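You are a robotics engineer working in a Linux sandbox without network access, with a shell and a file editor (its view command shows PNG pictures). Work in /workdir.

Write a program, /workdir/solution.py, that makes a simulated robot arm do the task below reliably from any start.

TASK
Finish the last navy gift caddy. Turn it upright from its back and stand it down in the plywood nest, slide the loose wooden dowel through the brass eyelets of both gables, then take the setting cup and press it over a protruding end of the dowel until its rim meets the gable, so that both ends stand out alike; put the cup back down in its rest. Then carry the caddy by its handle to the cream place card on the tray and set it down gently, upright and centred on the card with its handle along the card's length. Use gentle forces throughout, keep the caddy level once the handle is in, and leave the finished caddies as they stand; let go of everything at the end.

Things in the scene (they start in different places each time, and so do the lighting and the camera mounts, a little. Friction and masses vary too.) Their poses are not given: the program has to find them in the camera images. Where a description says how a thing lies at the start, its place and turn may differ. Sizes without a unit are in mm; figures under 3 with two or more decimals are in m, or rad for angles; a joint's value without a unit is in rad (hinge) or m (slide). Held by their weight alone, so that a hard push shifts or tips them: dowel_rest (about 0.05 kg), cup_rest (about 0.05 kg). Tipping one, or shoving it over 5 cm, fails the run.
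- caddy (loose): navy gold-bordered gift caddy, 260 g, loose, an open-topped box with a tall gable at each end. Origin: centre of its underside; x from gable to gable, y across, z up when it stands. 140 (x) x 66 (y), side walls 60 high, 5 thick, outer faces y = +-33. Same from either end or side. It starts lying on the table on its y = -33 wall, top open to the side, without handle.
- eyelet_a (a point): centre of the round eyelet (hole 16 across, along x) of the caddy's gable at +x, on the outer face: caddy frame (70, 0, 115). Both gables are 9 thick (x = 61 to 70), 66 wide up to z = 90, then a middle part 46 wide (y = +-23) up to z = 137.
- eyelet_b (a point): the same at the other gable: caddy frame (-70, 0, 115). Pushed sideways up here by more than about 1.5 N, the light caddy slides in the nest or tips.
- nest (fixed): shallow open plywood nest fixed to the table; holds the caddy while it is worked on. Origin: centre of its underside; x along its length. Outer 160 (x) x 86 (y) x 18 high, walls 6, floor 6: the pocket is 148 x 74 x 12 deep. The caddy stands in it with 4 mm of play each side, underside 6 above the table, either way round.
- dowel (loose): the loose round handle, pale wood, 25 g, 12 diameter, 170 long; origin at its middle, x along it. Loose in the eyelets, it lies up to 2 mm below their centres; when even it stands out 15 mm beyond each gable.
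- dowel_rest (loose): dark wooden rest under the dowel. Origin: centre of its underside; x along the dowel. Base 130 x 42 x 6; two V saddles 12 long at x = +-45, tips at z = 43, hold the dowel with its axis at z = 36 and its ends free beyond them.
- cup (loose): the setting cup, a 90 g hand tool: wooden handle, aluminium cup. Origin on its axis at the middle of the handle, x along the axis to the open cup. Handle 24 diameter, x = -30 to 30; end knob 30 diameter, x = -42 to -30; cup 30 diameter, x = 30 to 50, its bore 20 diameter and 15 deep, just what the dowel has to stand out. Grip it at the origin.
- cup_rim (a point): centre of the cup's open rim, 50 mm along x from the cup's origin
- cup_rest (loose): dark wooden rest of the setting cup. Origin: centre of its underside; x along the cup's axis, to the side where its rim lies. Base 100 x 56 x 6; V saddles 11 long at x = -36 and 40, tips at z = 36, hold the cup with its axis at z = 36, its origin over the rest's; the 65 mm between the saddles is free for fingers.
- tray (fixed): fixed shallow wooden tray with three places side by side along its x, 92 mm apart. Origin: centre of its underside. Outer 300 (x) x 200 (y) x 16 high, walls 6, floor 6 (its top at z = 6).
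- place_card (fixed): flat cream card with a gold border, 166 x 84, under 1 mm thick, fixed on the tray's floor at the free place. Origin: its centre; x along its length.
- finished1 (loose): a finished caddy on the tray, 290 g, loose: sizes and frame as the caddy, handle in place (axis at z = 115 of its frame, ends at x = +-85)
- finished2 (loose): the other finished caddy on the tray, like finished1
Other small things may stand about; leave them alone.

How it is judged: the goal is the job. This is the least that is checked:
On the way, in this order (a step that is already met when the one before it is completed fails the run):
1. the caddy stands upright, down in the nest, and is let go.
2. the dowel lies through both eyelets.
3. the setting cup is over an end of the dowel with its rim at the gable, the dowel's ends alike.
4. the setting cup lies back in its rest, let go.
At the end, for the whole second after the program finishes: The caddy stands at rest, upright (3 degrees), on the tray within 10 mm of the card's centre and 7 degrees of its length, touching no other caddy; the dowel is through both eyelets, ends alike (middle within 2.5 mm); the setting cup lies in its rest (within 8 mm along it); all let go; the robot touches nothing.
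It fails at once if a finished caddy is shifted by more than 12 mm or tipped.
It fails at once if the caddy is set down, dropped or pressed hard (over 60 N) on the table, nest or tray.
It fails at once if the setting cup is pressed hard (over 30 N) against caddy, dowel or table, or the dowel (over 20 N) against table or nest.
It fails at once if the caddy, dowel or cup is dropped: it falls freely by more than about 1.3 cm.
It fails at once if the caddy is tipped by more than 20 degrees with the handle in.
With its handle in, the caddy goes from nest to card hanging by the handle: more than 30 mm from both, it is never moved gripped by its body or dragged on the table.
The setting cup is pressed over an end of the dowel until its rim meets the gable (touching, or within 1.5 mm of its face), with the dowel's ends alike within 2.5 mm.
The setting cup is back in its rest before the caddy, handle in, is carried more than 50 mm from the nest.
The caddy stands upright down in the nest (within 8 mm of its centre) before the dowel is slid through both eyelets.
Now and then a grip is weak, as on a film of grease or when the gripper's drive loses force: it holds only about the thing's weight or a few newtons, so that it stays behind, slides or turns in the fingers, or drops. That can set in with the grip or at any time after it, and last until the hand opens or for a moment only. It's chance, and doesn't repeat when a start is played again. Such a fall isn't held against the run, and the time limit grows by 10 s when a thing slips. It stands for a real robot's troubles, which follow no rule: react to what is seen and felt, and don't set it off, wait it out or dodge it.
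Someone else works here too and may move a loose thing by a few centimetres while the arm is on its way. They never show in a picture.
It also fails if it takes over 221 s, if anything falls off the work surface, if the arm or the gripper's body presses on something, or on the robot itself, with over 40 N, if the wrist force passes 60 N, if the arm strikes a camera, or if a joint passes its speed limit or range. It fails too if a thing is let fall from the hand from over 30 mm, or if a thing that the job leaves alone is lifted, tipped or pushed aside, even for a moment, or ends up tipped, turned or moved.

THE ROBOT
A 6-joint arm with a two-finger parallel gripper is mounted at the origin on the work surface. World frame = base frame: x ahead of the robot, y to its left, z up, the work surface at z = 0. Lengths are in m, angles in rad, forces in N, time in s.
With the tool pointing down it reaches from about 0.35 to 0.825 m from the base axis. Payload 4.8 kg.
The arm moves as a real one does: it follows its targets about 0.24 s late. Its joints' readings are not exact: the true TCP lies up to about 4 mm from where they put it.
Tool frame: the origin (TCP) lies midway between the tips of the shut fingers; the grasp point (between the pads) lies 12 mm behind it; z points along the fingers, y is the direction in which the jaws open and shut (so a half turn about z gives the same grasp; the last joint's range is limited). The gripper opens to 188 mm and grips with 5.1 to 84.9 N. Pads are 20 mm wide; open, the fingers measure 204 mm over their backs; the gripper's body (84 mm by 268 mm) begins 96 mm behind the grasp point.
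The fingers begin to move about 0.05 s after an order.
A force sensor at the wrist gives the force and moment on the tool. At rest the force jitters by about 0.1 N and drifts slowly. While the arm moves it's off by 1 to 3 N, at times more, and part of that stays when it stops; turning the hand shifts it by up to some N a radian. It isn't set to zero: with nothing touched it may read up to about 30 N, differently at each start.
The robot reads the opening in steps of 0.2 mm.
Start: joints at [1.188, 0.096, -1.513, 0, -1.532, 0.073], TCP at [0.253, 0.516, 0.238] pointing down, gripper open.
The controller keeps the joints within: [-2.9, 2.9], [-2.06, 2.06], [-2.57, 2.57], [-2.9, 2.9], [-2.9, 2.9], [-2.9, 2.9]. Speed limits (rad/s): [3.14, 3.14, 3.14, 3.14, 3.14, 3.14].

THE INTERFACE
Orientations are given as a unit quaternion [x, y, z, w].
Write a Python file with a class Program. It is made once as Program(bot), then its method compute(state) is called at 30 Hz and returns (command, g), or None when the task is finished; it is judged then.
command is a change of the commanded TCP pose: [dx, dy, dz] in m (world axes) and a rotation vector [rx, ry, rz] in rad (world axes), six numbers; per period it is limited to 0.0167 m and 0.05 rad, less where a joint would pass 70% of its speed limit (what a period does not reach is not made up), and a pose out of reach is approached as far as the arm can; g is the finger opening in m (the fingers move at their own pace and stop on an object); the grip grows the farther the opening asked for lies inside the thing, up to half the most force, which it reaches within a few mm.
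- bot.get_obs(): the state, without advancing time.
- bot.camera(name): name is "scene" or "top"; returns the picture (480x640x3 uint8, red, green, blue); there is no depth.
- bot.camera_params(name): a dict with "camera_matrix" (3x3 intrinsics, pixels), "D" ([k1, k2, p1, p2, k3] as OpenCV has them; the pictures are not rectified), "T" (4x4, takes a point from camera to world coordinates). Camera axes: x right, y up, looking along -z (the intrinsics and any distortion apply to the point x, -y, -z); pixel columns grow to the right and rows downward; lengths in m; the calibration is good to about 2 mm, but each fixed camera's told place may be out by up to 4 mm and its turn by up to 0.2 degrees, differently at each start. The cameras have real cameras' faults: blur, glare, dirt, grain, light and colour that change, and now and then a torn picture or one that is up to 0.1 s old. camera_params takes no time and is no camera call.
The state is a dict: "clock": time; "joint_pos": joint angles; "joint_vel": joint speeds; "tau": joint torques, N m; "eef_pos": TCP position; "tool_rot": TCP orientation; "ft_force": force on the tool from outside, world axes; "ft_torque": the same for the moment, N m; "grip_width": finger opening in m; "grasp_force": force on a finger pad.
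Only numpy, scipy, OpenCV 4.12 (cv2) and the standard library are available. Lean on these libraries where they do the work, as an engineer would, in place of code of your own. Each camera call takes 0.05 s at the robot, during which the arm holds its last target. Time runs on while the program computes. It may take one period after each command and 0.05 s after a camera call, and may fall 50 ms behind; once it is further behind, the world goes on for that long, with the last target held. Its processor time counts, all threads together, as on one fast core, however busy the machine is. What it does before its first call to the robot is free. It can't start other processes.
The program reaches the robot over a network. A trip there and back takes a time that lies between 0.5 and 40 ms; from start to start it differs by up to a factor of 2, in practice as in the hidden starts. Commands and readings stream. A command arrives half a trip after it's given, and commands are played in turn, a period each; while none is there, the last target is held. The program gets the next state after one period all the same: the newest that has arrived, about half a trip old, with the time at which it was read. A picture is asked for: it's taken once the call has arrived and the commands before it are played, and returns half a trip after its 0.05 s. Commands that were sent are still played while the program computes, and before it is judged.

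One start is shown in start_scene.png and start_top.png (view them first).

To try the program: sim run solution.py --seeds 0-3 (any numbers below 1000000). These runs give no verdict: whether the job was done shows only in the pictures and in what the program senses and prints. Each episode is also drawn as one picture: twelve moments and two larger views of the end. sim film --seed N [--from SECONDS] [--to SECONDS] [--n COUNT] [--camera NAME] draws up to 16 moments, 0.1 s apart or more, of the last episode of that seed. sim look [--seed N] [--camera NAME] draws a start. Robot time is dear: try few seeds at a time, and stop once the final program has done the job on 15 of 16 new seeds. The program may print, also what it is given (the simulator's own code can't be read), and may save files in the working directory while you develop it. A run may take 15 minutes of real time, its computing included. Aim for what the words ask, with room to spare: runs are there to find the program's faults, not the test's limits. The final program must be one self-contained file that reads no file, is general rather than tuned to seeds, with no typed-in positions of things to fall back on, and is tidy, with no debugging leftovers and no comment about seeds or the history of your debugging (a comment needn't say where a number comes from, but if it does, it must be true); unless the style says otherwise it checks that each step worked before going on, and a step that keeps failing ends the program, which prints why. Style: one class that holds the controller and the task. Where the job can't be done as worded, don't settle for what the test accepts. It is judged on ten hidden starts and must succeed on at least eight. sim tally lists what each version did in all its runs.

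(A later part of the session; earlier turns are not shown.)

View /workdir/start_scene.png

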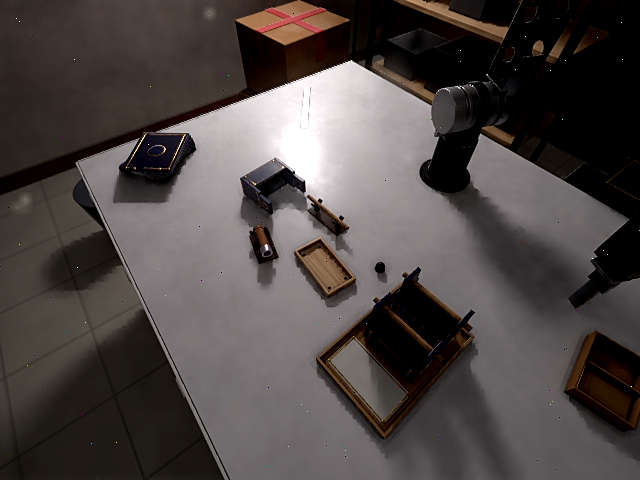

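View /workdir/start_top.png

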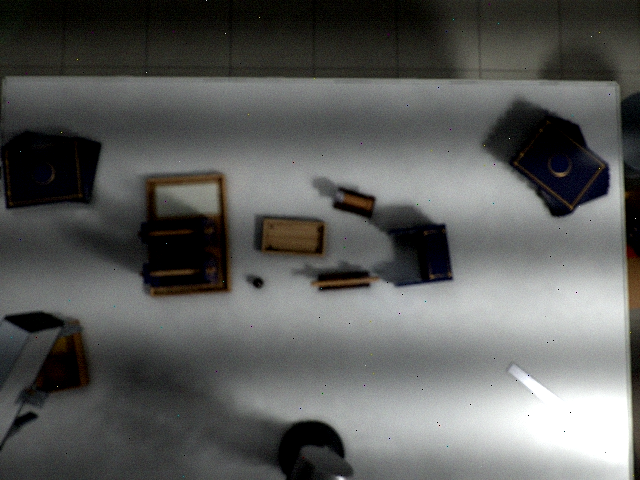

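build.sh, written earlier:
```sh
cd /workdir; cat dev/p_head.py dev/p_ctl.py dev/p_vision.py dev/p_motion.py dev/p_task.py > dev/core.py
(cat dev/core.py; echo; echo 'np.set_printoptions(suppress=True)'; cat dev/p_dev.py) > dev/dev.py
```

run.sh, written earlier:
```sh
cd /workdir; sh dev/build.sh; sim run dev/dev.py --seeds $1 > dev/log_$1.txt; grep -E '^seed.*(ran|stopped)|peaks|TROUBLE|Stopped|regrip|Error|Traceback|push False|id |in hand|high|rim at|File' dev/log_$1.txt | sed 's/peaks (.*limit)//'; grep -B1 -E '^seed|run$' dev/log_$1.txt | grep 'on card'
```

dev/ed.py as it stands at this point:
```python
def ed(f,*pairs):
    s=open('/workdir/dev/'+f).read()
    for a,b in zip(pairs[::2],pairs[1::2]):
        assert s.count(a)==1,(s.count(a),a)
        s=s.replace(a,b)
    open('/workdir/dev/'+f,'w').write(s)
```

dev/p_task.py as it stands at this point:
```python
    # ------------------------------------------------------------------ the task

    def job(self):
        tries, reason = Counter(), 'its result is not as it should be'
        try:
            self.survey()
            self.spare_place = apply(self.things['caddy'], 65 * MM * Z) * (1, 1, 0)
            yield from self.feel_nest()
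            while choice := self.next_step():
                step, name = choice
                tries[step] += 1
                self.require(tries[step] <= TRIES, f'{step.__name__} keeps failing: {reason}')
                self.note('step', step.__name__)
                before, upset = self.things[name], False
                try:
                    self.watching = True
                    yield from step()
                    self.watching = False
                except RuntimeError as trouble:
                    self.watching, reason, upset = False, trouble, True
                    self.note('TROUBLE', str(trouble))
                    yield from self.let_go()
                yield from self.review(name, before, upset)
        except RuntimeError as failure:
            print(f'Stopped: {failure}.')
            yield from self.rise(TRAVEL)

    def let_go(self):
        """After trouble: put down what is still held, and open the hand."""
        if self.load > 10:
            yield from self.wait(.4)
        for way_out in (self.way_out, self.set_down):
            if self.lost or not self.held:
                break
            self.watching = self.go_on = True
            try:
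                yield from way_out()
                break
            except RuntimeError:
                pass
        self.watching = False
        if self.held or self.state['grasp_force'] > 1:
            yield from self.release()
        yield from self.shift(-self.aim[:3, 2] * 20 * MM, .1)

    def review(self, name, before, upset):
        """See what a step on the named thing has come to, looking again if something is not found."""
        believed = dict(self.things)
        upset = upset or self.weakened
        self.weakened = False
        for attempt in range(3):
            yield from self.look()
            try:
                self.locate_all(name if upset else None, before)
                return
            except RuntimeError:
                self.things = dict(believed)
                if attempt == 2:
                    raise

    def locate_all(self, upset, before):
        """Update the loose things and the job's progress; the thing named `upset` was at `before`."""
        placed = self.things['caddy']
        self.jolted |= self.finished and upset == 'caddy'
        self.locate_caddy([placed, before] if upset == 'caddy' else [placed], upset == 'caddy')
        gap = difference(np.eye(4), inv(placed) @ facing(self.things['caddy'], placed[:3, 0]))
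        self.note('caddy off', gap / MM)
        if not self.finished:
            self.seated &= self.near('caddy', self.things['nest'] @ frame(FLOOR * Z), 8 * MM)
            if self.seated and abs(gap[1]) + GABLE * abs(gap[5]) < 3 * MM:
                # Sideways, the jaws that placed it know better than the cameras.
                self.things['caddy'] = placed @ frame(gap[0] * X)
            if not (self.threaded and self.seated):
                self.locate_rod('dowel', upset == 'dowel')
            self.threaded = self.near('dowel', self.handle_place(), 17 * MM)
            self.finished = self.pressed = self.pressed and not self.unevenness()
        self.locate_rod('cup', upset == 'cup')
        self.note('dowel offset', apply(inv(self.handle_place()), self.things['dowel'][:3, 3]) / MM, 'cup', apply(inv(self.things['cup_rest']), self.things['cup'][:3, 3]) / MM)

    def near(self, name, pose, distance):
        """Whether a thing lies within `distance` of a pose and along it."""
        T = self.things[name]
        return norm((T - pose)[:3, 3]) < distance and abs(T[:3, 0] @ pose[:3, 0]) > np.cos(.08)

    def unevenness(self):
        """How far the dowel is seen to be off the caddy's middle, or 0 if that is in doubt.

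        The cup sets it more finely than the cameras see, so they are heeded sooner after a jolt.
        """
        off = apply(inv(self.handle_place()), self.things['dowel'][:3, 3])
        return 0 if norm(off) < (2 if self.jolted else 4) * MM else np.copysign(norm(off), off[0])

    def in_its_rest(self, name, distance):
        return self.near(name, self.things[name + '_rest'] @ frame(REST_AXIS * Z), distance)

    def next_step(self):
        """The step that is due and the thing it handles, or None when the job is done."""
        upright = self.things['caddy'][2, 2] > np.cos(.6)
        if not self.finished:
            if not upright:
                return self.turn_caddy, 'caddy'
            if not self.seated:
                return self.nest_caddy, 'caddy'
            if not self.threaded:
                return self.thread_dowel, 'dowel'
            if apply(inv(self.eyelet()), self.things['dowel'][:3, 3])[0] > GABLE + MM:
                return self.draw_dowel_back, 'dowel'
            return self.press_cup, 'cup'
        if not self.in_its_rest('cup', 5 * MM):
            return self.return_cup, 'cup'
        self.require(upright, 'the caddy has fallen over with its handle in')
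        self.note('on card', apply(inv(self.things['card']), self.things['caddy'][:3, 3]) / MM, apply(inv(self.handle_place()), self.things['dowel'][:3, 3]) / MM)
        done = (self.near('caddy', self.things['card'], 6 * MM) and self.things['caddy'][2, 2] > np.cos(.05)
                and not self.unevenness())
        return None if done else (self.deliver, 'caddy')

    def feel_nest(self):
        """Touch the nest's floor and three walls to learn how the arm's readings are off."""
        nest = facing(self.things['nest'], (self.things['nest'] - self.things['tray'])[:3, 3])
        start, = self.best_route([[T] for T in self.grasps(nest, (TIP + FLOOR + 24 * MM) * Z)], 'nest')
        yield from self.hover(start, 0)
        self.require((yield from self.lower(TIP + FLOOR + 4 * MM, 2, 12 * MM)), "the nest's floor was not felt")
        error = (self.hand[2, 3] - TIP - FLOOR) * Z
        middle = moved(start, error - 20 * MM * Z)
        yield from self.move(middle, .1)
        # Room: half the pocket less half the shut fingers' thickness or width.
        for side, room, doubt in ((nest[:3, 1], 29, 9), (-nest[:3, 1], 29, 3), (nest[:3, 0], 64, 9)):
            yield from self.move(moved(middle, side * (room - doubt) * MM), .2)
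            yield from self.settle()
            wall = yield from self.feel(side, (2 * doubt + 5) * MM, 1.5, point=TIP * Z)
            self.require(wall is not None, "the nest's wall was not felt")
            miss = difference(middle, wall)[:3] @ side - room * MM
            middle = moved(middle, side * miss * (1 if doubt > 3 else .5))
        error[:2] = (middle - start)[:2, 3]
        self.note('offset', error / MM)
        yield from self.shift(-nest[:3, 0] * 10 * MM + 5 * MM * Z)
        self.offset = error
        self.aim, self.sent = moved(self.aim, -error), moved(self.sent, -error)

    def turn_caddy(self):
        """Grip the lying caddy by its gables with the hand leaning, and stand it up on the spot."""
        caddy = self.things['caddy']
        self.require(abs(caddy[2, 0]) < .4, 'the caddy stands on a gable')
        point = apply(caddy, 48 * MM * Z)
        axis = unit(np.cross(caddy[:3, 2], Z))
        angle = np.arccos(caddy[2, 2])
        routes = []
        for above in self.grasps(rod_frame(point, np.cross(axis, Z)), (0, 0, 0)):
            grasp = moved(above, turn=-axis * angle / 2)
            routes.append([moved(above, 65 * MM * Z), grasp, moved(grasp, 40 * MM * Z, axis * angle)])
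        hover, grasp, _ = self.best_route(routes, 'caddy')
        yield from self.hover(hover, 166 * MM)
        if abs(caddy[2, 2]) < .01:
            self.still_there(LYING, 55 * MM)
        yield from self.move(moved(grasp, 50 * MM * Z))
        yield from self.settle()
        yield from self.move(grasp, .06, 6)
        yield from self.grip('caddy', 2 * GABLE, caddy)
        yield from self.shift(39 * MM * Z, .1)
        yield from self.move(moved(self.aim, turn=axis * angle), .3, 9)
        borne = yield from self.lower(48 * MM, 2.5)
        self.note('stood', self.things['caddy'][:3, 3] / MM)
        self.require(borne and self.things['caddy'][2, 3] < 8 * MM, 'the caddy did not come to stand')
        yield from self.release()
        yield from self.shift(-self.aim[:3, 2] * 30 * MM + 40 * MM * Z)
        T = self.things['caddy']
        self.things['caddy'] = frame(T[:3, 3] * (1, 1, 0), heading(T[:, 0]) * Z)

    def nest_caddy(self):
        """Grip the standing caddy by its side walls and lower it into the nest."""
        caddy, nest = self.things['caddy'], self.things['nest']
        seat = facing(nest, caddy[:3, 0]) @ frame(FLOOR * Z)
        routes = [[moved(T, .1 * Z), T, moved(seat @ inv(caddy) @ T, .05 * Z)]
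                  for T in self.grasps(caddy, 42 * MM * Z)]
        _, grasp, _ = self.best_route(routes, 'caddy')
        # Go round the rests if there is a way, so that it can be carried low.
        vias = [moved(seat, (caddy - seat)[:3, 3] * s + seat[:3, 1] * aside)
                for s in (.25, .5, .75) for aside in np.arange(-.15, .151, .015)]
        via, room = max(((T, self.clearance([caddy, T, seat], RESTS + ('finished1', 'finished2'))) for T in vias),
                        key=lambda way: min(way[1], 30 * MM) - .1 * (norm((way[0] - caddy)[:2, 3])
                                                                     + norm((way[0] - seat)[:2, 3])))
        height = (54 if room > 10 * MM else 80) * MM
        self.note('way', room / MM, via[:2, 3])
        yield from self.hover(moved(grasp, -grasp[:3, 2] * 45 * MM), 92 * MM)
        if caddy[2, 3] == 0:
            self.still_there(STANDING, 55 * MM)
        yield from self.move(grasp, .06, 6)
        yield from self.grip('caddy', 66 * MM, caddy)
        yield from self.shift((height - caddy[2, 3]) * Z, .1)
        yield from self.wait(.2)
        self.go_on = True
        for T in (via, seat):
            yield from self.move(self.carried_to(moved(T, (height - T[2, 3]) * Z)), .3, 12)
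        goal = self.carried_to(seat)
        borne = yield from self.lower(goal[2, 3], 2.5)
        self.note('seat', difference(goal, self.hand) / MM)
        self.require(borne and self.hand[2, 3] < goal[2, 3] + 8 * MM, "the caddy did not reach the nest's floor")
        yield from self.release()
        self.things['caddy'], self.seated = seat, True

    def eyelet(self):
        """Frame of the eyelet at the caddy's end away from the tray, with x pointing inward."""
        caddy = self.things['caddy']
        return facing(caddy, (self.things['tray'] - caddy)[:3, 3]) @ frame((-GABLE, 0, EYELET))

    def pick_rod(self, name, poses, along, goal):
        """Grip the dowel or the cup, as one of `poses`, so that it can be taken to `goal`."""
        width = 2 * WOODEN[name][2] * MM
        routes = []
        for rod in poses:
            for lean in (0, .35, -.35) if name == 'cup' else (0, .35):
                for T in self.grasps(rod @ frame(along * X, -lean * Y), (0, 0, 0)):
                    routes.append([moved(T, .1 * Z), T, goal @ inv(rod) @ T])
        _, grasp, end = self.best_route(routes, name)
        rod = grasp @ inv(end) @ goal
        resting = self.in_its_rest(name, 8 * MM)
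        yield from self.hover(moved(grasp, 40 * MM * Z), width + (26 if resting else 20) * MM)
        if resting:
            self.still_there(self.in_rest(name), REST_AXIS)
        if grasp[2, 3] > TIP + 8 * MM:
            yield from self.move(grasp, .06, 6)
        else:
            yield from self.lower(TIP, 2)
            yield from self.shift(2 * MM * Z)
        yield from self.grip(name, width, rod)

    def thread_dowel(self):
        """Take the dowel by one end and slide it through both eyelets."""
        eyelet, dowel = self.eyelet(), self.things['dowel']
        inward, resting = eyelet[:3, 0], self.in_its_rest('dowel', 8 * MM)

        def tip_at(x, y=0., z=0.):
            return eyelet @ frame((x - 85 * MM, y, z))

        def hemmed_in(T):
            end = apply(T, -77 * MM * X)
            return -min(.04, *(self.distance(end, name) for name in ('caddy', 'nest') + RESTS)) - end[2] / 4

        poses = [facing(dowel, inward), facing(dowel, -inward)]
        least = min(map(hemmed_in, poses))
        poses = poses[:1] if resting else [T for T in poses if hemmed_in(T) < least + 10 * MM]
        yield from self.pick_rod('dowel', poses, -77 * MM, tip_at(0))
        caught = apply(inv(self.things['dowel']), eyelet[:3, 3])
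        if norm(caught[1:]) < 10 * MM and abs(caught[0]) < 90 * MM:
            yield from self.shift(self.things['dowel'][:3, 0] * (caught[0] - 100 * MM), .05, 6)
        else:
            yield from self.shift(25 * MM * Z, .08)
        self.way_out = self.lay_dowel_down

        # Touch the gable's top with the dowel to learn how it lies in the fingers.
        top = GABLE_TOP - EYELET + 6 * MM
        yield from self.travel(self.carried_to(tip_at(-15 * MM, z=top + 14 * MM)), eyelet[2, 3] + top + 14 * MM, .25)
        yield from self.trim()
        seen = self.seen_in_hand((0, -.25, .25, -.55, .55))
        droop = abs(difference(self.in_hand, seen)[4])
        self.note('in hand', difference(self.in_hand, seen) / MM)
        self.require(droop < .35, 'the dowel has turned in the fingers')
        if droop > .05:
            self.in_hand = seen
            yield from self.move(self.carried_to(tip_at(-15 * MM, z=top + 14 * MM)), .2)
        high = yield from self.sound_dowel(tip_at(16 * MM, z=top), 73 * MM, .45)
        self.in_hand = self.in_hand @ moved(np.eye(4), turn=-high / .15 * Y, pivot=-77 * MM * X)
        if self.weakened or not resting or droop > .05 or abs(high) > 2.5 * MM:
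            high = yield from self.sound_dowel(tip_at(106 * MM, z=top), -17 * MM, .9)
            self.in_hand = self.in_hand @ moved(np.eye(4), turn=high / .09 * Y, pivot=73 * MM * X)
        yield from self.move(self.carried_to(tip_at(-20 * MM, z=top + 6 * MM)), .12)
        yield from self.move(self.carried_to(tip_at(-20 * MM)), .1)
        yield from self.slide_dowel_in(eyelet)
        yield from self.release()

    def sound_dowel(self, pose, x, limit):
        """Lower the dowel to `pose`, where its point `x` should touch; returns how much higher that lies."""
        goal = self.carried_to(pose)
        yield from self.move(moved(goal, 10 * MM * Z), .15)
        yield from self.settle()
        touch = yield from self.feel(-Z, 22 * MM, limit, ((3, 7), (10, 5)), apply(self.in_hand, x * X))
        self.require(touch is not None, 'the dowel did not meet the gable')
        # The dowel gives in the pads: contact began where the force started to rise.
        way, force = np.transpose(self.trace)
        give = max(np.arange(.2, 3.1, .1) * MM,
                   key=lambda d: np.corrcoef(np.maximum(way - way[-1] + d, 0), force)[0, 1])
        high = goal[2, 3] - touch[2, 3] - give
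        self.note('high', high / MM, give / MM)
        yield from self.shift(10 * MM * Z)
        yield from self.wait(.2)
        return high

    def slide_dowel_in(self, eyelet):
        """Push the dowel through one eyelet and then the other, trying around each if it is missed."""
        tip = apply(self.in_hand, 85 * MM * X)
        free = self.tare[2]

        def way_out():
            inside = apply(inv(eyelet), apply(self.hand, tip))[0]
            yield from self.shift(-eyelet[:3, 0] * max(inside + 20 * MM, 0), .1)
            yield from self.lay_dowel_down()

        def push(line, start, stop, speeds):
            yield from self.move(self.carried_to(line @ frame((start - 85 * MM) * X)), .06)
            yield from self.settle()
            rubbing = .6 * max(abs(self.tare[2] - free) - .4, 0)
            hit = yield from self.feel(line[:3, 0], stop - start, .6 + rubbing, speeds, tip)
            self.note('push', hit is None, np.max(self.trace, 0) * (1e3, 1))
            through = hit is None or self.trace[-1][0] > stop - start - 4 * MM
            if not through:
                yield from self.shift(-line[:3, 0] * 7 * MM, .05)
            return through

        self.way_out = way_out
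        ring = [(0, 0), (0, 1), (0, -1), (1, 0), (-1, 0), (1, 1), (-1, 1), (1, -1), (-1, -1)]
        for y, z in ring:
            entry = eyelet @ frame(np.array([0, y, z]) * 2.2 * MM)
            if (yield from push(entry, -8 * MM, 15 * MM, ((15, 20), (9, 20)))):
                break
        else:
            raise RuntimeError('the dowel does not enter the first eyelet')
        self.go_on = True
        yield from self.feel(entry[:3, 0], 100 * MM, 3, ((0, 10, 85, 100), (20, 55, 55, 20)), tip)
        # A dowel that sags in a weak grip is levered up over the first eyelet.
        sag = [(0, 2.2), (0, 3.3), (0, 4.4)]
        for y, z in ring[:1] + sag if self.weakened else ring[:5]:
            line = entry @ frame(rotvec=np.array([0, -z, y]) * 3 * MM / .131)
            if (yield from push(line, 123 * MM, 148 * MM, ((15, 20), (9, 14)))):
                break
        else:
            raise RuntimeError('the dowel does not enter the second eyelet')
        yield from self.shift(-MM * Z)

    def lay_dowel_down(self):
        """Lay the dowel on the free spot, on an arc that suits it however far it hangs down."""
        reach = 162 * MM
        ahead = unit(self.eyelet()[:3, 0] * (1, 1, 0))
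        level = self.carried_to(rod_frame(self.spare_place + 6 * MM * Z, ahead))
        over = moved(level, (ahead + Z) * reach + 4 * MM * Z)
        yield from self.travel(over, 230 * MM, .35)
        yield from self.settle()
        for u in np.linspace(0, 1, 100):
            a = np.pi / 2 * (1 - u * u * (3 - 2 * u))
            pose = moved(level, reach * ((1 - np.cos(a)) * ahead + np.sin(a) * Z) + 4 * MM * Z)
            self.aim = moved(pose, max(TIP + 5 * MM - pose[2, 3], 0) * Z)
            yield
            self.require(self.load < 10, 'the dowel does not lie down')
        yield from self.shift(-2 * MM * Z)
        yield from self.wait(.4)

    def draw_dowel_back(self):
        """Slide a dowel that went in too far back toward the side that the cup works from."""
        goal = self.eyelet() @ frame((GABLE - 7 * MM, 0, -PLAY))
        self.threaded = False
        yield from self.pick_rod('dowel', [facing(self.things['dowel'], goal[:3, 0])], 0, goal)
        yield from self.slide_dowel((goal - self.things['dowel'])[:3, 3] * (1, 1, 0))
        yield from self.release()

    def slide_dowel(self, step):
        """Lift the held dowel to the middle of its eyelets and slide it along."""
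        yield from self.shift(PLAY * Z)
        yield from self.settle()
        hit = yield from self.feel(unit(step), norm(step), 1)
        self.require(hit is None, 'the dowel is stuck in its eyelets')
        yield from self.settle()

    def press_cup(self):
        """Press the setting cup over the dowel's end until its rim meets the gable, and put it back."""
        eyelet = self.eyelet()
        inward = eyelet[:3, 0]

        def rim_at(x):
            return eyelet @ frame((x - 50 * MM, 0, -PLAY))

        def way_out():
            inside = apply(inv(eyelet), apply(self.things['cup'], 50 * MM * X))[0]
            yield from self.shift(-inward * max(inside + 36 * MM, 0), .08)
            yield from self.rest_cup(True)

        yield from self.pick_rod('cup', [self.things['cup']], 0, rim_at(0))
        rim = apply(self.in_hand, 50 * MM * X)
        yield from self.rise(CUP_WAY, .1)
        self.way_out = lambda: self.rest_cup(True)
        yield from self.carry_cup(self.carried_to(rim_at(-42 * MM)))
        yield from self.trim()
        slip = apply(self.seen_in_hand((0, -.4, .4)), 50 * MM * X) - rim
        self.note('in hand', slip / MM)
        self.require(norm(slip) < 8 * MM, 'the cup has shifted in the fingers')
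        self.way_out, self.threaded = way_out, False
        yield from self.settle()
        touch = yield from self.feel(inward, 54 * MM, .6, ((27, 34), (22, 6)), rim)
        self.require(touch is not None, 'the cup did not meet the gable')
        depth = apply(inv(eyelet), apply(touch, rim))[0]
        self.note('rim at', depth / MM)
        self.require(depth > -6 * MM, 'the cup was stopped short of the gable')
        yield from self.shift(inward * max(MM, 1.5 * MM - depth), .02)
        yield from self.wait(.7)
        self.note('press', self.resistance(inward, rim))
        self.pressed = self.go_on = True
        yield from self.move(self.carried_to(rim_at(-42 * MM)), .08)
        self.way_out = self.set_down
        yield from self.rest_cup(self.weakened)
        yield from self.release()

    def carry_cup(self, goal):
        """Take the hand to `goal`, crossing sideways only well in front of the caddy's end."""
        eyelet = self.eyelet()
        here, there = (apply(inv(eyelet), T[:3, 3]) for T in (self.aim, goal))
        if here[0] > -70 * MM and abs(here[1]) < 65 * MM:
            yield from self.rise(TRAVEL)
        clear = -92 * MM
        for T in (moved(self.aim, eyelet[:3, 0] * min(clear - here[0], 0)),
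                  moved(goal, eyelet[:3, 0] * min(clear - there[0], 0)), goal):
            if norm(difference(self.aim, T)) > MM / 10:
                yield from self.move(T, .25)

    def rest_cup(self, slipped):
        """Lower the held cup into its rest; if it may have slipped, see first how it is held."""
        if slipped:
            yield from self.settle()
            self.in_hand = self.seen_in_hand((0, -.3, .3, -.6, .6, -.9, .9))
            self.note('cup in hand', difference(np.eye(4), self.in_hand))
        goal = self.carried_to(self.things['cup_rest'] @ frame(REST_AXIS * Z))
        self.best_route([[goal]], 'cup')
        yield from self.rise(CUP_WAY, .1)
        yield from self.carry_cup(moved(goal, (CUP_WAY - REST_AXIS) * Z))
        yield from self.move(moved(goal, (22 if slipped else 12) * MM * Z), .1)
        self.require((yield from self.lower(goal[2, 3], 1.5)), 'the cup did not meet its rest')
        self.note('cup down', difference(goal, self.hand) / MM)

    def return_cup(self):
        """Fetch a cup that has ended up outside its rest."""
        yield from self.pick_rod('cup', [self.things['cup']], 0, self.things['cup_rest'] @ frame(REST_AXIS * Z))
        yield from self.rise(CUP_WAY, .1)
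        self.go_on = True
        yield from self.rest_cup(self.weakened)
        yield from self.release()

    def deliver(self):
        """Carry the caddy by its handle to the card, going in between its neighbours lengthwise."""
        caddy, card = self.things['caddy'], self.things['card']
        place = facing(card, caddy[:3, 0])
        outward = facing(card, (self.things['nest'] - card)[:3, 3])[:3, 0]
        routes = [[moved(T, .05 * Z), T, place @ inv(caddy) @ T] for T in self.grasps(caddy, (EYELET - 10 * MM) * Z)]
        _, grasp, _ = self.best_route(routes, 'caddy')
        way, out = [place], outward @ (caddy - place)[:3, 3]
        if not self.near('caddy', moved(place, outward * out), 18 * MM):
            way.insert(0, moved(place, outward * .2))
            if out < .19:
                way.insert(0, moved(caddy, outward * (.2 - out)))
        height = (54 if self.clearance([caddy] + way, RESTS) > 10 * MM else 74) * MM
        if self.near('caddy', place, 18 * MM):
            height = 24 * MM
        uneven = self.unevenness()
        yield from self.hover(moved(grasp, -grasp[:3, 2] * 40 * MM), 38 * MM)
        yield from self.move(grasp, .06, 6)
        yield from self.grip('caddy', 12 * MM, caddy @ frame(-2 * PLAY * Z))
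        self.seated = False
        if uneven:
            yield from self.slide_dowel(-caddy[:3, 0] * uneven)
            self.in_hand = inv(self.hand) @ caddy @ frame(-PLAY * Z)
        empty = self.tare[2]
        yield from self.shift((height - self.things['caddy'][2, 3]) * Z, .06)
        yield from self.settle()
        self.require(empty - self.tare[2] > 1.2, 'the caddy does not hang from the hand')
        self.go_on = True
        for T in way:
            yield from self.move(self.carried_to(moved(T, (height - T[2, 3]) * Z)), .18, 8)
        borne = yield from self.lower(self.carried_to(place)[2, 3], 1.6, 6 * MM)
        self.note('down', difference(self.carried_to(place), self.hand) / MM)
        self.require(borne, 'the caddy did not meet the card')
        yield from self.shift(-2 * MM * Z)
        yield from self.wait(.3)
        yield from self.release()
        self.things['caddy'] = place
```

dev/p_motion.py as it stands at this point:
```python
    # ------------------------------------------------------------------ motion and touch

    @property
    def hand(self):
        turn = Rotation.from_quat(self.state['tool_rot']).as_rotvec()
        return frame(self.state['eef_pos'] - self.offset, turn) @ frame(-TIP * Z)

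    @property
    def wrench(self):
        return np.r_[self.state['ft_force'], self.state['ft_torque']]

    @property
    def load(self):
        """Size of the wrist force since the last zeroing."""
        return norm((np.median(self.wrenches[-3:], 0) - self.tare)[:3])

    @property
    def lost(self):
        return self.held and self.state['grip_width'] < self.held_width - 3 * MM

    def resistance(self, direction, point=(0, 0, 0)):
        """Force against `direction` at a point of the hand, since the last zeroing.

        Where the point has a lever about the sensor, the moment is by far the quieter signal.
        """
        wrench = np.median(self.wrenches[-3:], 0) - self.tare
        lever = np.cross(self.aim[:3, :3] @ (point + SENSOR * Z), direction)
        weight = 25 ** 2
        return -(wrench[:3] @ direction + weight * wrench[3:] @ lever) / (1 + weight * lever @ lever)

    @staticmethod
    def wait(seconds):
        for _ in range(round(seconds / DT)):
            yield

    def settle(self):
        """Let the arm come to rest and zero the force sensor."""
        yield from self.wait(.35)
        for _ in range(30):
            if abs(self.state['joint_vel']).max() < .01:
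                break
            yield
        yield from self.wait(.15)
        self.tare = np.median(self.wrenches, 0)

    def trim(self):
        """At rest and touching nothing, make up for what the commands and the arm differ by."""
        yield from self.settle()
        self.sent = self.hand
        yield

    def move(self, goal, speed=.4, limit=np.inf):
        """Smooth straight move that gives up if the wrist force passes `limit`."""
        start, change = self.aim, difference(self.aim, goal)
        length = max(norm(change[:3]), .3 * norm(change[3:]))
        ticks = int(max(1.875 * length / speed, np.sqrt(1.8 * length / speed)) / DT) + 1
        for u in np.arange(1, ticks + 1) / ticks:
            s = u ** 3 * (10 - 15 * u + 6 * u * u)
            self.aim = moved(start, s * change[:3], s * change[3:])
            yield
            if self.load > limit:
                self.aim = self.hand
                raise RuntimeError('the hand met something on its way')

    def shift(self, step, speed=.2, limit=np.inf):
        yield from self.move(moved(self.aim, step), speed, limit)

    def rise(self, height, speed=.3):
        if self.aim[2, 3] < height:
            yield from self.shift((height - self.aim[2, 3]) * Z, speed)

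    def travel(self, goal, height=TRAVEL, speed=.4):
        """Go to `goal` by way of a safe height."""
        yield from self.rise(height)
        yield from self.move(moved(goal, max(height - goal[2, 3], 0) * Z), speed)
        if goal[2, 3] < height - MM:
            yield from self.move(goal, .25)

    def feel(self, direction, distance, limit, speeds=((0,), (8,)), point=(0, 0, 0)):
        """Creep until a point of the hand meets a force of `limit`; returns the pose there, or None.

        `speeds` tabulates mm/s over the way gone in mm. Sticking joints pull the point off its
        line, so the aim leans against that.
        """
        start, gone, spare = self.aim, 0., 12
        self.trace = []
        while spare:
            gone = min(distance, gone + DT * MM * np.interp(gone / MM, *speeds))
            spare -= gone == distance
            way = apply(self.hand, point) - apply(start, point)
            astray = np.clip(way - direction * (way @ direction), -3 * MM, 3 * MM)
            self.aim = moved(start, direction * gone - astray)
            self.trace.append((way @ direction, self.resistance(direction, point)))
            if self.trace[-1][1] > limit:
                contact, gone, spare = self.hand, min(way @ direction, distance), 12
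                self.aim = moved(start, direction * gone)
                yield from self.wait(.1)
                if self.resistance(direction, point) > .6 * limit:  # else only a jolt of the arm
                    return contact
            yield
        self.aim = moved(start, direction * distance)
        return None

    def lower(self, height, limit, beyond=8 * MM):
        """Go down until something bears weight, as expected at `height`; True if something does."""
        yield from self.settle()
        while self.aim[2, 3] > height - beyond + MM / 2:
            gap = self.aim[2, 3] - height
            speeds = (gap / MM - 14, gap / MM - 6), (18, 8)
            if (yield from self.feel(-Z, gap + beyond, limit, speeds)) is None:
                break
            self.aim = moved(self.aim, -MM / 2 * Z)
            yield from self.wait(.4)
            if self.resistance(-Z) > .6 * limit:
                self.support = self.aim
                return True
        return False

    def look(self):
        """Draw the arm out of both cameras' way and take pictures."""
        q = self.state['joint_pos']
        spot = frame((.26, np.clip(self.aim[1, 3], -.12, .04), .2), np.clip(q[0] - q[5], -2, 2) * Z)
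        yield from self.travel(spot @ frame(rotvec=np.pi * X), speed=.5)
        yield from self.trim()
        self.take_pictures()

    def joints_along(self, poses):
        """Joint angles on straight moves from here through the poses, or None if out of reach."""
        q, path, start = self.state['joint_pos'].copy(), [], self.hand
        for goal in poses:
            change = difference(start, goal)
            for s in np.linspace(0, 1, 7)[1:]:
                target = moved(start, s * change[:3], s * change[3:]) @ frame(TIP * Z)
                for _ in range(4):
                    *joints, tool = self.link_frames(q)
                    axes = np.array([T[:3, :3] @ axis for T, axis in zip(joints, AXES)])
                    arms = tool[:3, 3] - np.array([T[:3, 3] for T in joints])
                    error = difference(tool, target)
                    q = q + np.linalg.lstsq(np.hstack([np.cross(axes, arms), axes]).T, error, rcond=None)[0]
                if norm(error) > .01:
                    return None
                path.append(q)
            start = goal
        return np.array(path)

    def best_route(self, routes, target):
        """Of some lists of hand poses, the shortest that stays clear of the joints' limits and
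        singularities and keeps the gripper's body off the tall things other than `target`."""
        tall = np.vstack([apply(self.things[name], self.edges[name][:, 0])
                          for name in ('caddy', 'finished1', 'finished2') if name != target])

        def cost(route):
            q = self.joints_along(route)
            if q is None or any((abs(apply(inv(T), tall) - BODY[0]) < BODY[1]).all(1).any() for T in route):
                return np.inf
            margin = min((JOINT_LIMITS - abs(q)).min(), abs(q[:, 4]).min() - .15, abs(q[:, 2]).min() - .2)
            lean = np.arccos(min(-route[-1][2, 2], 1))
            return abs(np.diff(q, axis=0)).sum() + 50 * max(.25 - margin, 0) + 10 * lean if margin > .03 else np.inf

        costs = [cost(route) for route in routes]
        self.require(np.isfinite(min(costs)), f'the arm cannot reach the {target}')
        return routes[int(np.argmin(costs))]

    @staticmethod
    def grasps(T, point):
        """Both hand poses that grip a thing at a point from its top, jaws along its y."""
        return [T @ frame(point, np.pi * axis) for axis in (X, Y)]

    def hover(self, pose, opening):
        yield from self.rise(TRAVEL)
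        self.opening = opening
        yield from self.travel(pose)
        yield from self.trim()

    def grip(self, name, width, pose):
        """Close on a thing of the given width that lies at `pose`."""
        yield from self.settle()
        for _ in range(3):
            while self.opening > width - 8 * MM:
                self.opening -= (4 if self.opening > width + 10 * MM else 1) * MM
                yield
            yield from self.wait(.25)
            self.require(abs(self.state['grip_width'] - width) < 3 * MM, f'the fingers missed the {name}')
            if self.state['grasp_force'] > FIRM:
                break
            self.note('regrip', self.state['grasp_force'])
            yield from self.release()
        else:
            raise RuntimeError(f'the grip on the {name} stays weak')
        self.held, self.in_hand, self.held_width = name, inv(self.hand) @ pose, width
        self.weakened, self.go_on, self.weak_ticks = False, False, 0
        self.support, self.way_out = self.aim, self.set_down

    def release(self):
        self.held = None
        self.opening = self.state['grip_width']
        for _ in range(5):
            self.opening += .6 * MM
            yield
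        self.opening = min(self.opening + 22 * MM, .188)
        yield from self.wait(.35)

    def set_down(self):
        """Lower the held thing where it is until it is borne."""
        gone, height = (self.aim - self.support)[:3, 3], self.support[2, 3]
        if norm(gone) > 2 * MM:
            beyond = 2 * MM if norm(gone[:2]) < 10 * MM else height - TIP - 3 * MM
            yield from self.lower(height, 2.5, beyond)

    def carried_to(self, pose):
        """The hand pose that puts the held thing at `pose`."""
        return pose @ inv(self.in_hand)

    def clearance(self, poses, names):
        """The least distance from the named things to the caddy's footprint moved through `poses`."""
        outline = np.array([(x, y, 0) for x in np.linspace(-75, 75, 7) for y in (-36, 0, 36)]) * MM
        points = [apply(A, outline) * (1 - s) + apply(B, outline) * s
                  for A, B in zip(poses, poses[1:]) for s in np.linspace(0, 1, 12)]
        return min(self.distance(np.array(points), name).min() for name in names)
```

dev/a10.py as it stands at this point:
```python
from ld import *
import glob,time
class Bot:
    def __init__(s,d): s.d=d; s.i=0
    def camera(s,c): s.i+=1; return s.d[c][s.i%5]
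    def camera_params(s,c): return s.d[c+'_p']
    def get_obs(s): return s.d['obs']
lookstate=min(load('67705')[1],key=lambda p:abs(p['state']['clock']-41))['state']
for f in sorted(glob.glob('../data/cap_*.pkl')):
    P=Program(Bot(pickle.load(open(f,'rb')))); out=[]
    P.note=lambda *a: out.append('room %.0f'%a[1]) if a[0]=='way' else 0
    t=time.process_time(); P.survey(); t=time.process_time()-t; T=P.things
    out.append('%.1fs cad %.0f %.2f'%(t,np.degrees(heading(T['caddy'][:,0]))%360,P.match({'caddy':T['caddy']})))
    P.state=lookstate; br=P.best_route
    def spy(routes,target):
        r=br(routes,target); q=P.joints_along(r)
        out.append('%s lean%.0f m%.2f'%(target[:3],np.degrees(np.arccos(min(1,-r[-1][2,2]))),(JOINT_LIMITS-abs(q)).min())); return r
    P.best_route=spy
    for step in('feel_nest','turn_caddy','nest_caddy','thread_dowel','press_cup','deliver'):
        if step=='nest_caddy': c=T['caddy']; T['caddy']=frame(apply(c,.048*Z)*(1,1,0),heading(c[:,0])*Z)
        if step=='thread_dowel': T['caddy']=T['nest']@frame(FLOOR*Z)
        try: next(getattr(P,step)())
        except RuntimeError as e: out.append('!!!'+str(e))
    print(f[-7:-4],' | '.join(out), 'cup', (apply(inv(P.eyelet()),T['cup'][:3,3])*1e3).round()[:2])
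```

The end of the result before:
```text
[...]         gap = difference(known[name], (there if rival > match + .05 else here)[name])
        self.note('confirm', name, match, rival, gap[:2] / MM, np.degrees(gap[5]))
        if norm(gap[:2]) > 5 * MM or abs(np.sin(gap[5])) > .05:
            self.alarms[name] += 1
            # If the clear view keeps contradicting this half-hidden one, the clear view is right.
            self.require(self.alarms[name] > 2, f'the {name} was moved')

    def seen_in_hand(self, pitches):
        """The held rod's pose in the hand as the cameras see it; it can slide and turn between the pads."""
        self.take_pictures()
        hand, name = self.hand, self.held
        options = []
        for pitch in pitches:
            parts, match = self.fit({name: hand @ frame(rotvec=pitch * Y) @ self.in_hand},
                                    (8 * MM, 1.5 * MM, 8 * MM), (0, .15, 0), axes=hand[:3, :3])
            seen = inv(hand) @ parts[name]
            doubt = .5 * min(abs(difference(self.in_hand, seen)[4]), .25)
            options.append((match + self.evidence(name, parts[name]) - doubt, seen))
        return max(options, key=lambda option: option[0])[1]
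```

```bash
cd /workdir/dev; python3 - <<'E'
import sys; sys.path.insert(0,'/workdir/dev')
from ed import ed
ed('p_task.py', """        for rod in poses:
            for lean in (0, .35, -.35) if name == 'cup' else (0, .35):
                for T in self.grasps(rod @ frame(along * X, -lean * Y), (0, 0, 0)):
                    routes.append([moved(T, .1 * Z), T, goal @ inv(rod) @ T])
""", """        for rod in (T @ frame(rotvec=roll * X) for T in poses for roll in ROLLS):
            routes += [[moved(T, .1 * Z), T, goal @ inv(rod) @ T] for T in self.grasps(rod, along * X)]
""",
"""        goal = self.carried_to(self.things['cup_rest'] @ frame(REST_AXIS * Z))
        self.best_route([[goal]], 'cup')
""", """        goal, = self.best_route([[self.carried_to(self.things['cup_rest'] @ frame(REST_AXIS * Z, roll * X))]
                                 for roll in ROLLS], 'cup')
""")
ed('p_motion.py', "lean = np.arccos(min(-route[-1][2, 2], 1))", "lean = np.arccos(min(1, *(-T[2, 2] for T in route)))")
ed('p_head.py', "TRIES = 6\n", "ROLLS = (0, .25, -.25)   # about a rod's axis, to lift the gripper's body over the caddy\nTRIES = 6\n")
E
sh build.sh; sed -i 's/np.arccos(min(1,-r\[-1\]\[2,2\]))/np.arccos(min(1,*(-x[2,2] for x in r)))/' a10.py; python3 a10.py > o.txt; grep -E '!!!|(dow|cup) lean[1-9]' o.txt; wc -l o.txt; head -3 o.txt
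```

```text
011 9.6s cad 133 0.67 | nes lean0 m0.37 | cad lean45 m0.39 | cad lean0 m0.40 | room 37 | dow lean14 m0.33 | cup lean0 m0.44 | cad lean0 m0.41 cup [-97. -99.]
028 9.4s cad 136 0.76 | nes lean0 m0.36 | cad lean45 m0.41 | cad lean0 m0.43 | room 58 | dow lean0 m0.36 | cup lean14 m0.47 | cad lean0 m0.40 cup [ -15. -130.]
030 8.7s cad 156 0.83 | nes lean0 m0.37 | cad lean45 m0.40 | cad lean0 m0.41 | room 36 | dow lean0 m0.38 | cup lean14 m0.47 | cad lean0 m0.41 cup [ -16. -105.]
063 11.4s cad 106 0.80 | nes lean0 m0.36 | cad lean45 m0.40 | cad lean0 m0.42 | room 32 | dow lean0 m0.37 | cup lean14 m0.47 | cad lean0 m0.40 cup [ -16. -125.]
64 o.txt
000 9.9s cad 108 0.78 | nes lean0 m0.35 | cad lean45 m0.41 | cad lean0 m0.42 | room 24 | dow lean0 m0.37 | cup lean0 m0.43 | cad lean0 m0.39 cup [-124.  -69.]
001 11.3s cad 159 0.72 | nes lean0 m0.34 | cad lean45 m0.40 | cad lean0 m0.42 | room 30 | dow lean0 m0.37 | cup lean0 m0.43 | cad lean0 m0.38 cup [-106. -154.]
002 8.3s cad 178 0.77 | nes lean0 m0.36 | cad lean45 m0.40 | cad lean0 m0.41 | room 0 | dow lean0 m0.38 | cup lean0 m0.42 | cad lean0 m0.40 cup [-151.  -45.]
```

```bash
cd /workdir; cat dev/inject.txt; cat dev/p_dev.py; sh dev/run.sh 139-139; sh dev/run.sh 106-106; tail -5 dev/log_106-106.txt
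```

```text
{}


import pickle as _pk, os as _os, time as _time
_Base = Program
class Program(_Base):
    def __init__(s, bot):
        s._pics=[]
        super().__init__(bot)
        s._id='%.0f'%(abs(s.state['ft_force'][0]*1e4)); print('id',s._id)
        s._f=open('/workdir/data/run_%s.pkl'%s._id,'wb')
    def note(s,*a):
        print('%6.1f'%s.state['clock'],*[np.round(x,2) if isinstance(x,(float,np.ndarray)) else x for x in a])
    def take_pictures(s):
        super().take_pictures()
        s._pics.append(dict(state=s.state,pictures={c:cv2.convertScaleAbs(p,alpha=140) for c,p in s.pictures.items()},before=dict(s.things)))
    def compute(s,st):
        try: return super().compute(st)
        finally:
            for p in s._pics:
                p.update(things=dict(s.things),cameras={c:dict(p) for c,p in s.cameras.items()}); _pk.dump(('pic',p),s._f)
            s._pics=[]
            _pk.dump(('log',dict(st,aim=s.aim,hand=s.hand,g=s.opening,tare=s.tare,held=s.held)),s._f); s._f.flush()

_Dev = Program
class Program(_Dev):
    _since=None; _done=False; _step=None; _until=0
    def note(s,*a):
        if a[0]=='step': s._step=a[1]
        super().note(*a)
    def compute(s,st):
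        if not hasattr(s,'_inj'): s._inj=eval(open('/workdir/dev/inject.txt').read()).get(s._id)
        if s._inj and st['clock']<s._until and s._inj[2]=='weak': st=dict(st,grasp_force=5.)
        r=super().compute(st)
        if s._inj and r is not None:
            s._since=(s._since or st['clock']) if s.held else None
            if not s._done and s._step==s._inj[0] and s._since and st['clock']-s._since>s._inj[1]:
                s._done=True; s._until=st['clock']+.3; s._w=st['grip_width']; print('%6.1f'%st['clock'],'INJECT',s._inj)
            if st['clock']<s._until and s._inj[2]=='drop': r=(r[0],s._w+.003)
        return r
seed 139: ran (139.58 s, 8.2 s of it while the program computed)
  : {'wrist_N': 10.69, 'joint_speed': 0.48}
    id 30882
      21.5 step turn_caddy
      42.0 step nest_caddy
      61.3 step thread_dowel
      90.3 step press_cup
     116.8 step deliver
     137.7 on card [ 0.17 -0.42  0.  ] [-0.61  0.    0.  ]
seed 106: ran (142.17 s, 7.72 s of it while the program computed)
  : {'wrist_N': 10.19, 'joint_speed': 0.48}
    id 15988
      21.0 step turn_caddy
      41.7 step nest_caddy
      50.0 regrip 6.97
      63.3 step thread_dowel
      92.2 step press_cup
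     118.9 step deliver
     140.2 on card [-0.87  0.85  0.  ] [-0.48  0.    0.  ]
     140.2 rod cup [(0.71, [702.0, -102.0, 36.0])]
     140.2 dowel offset [-0.48  0.    0.  ] cup [-0.56 -0.   36.  ]
     140.2 on card [-0.87  0.85  0.  ] [-0.48  0.    0.  ]
seed 106 drawn, picture: /workdir/pics/film_101_106.png
1 run
```

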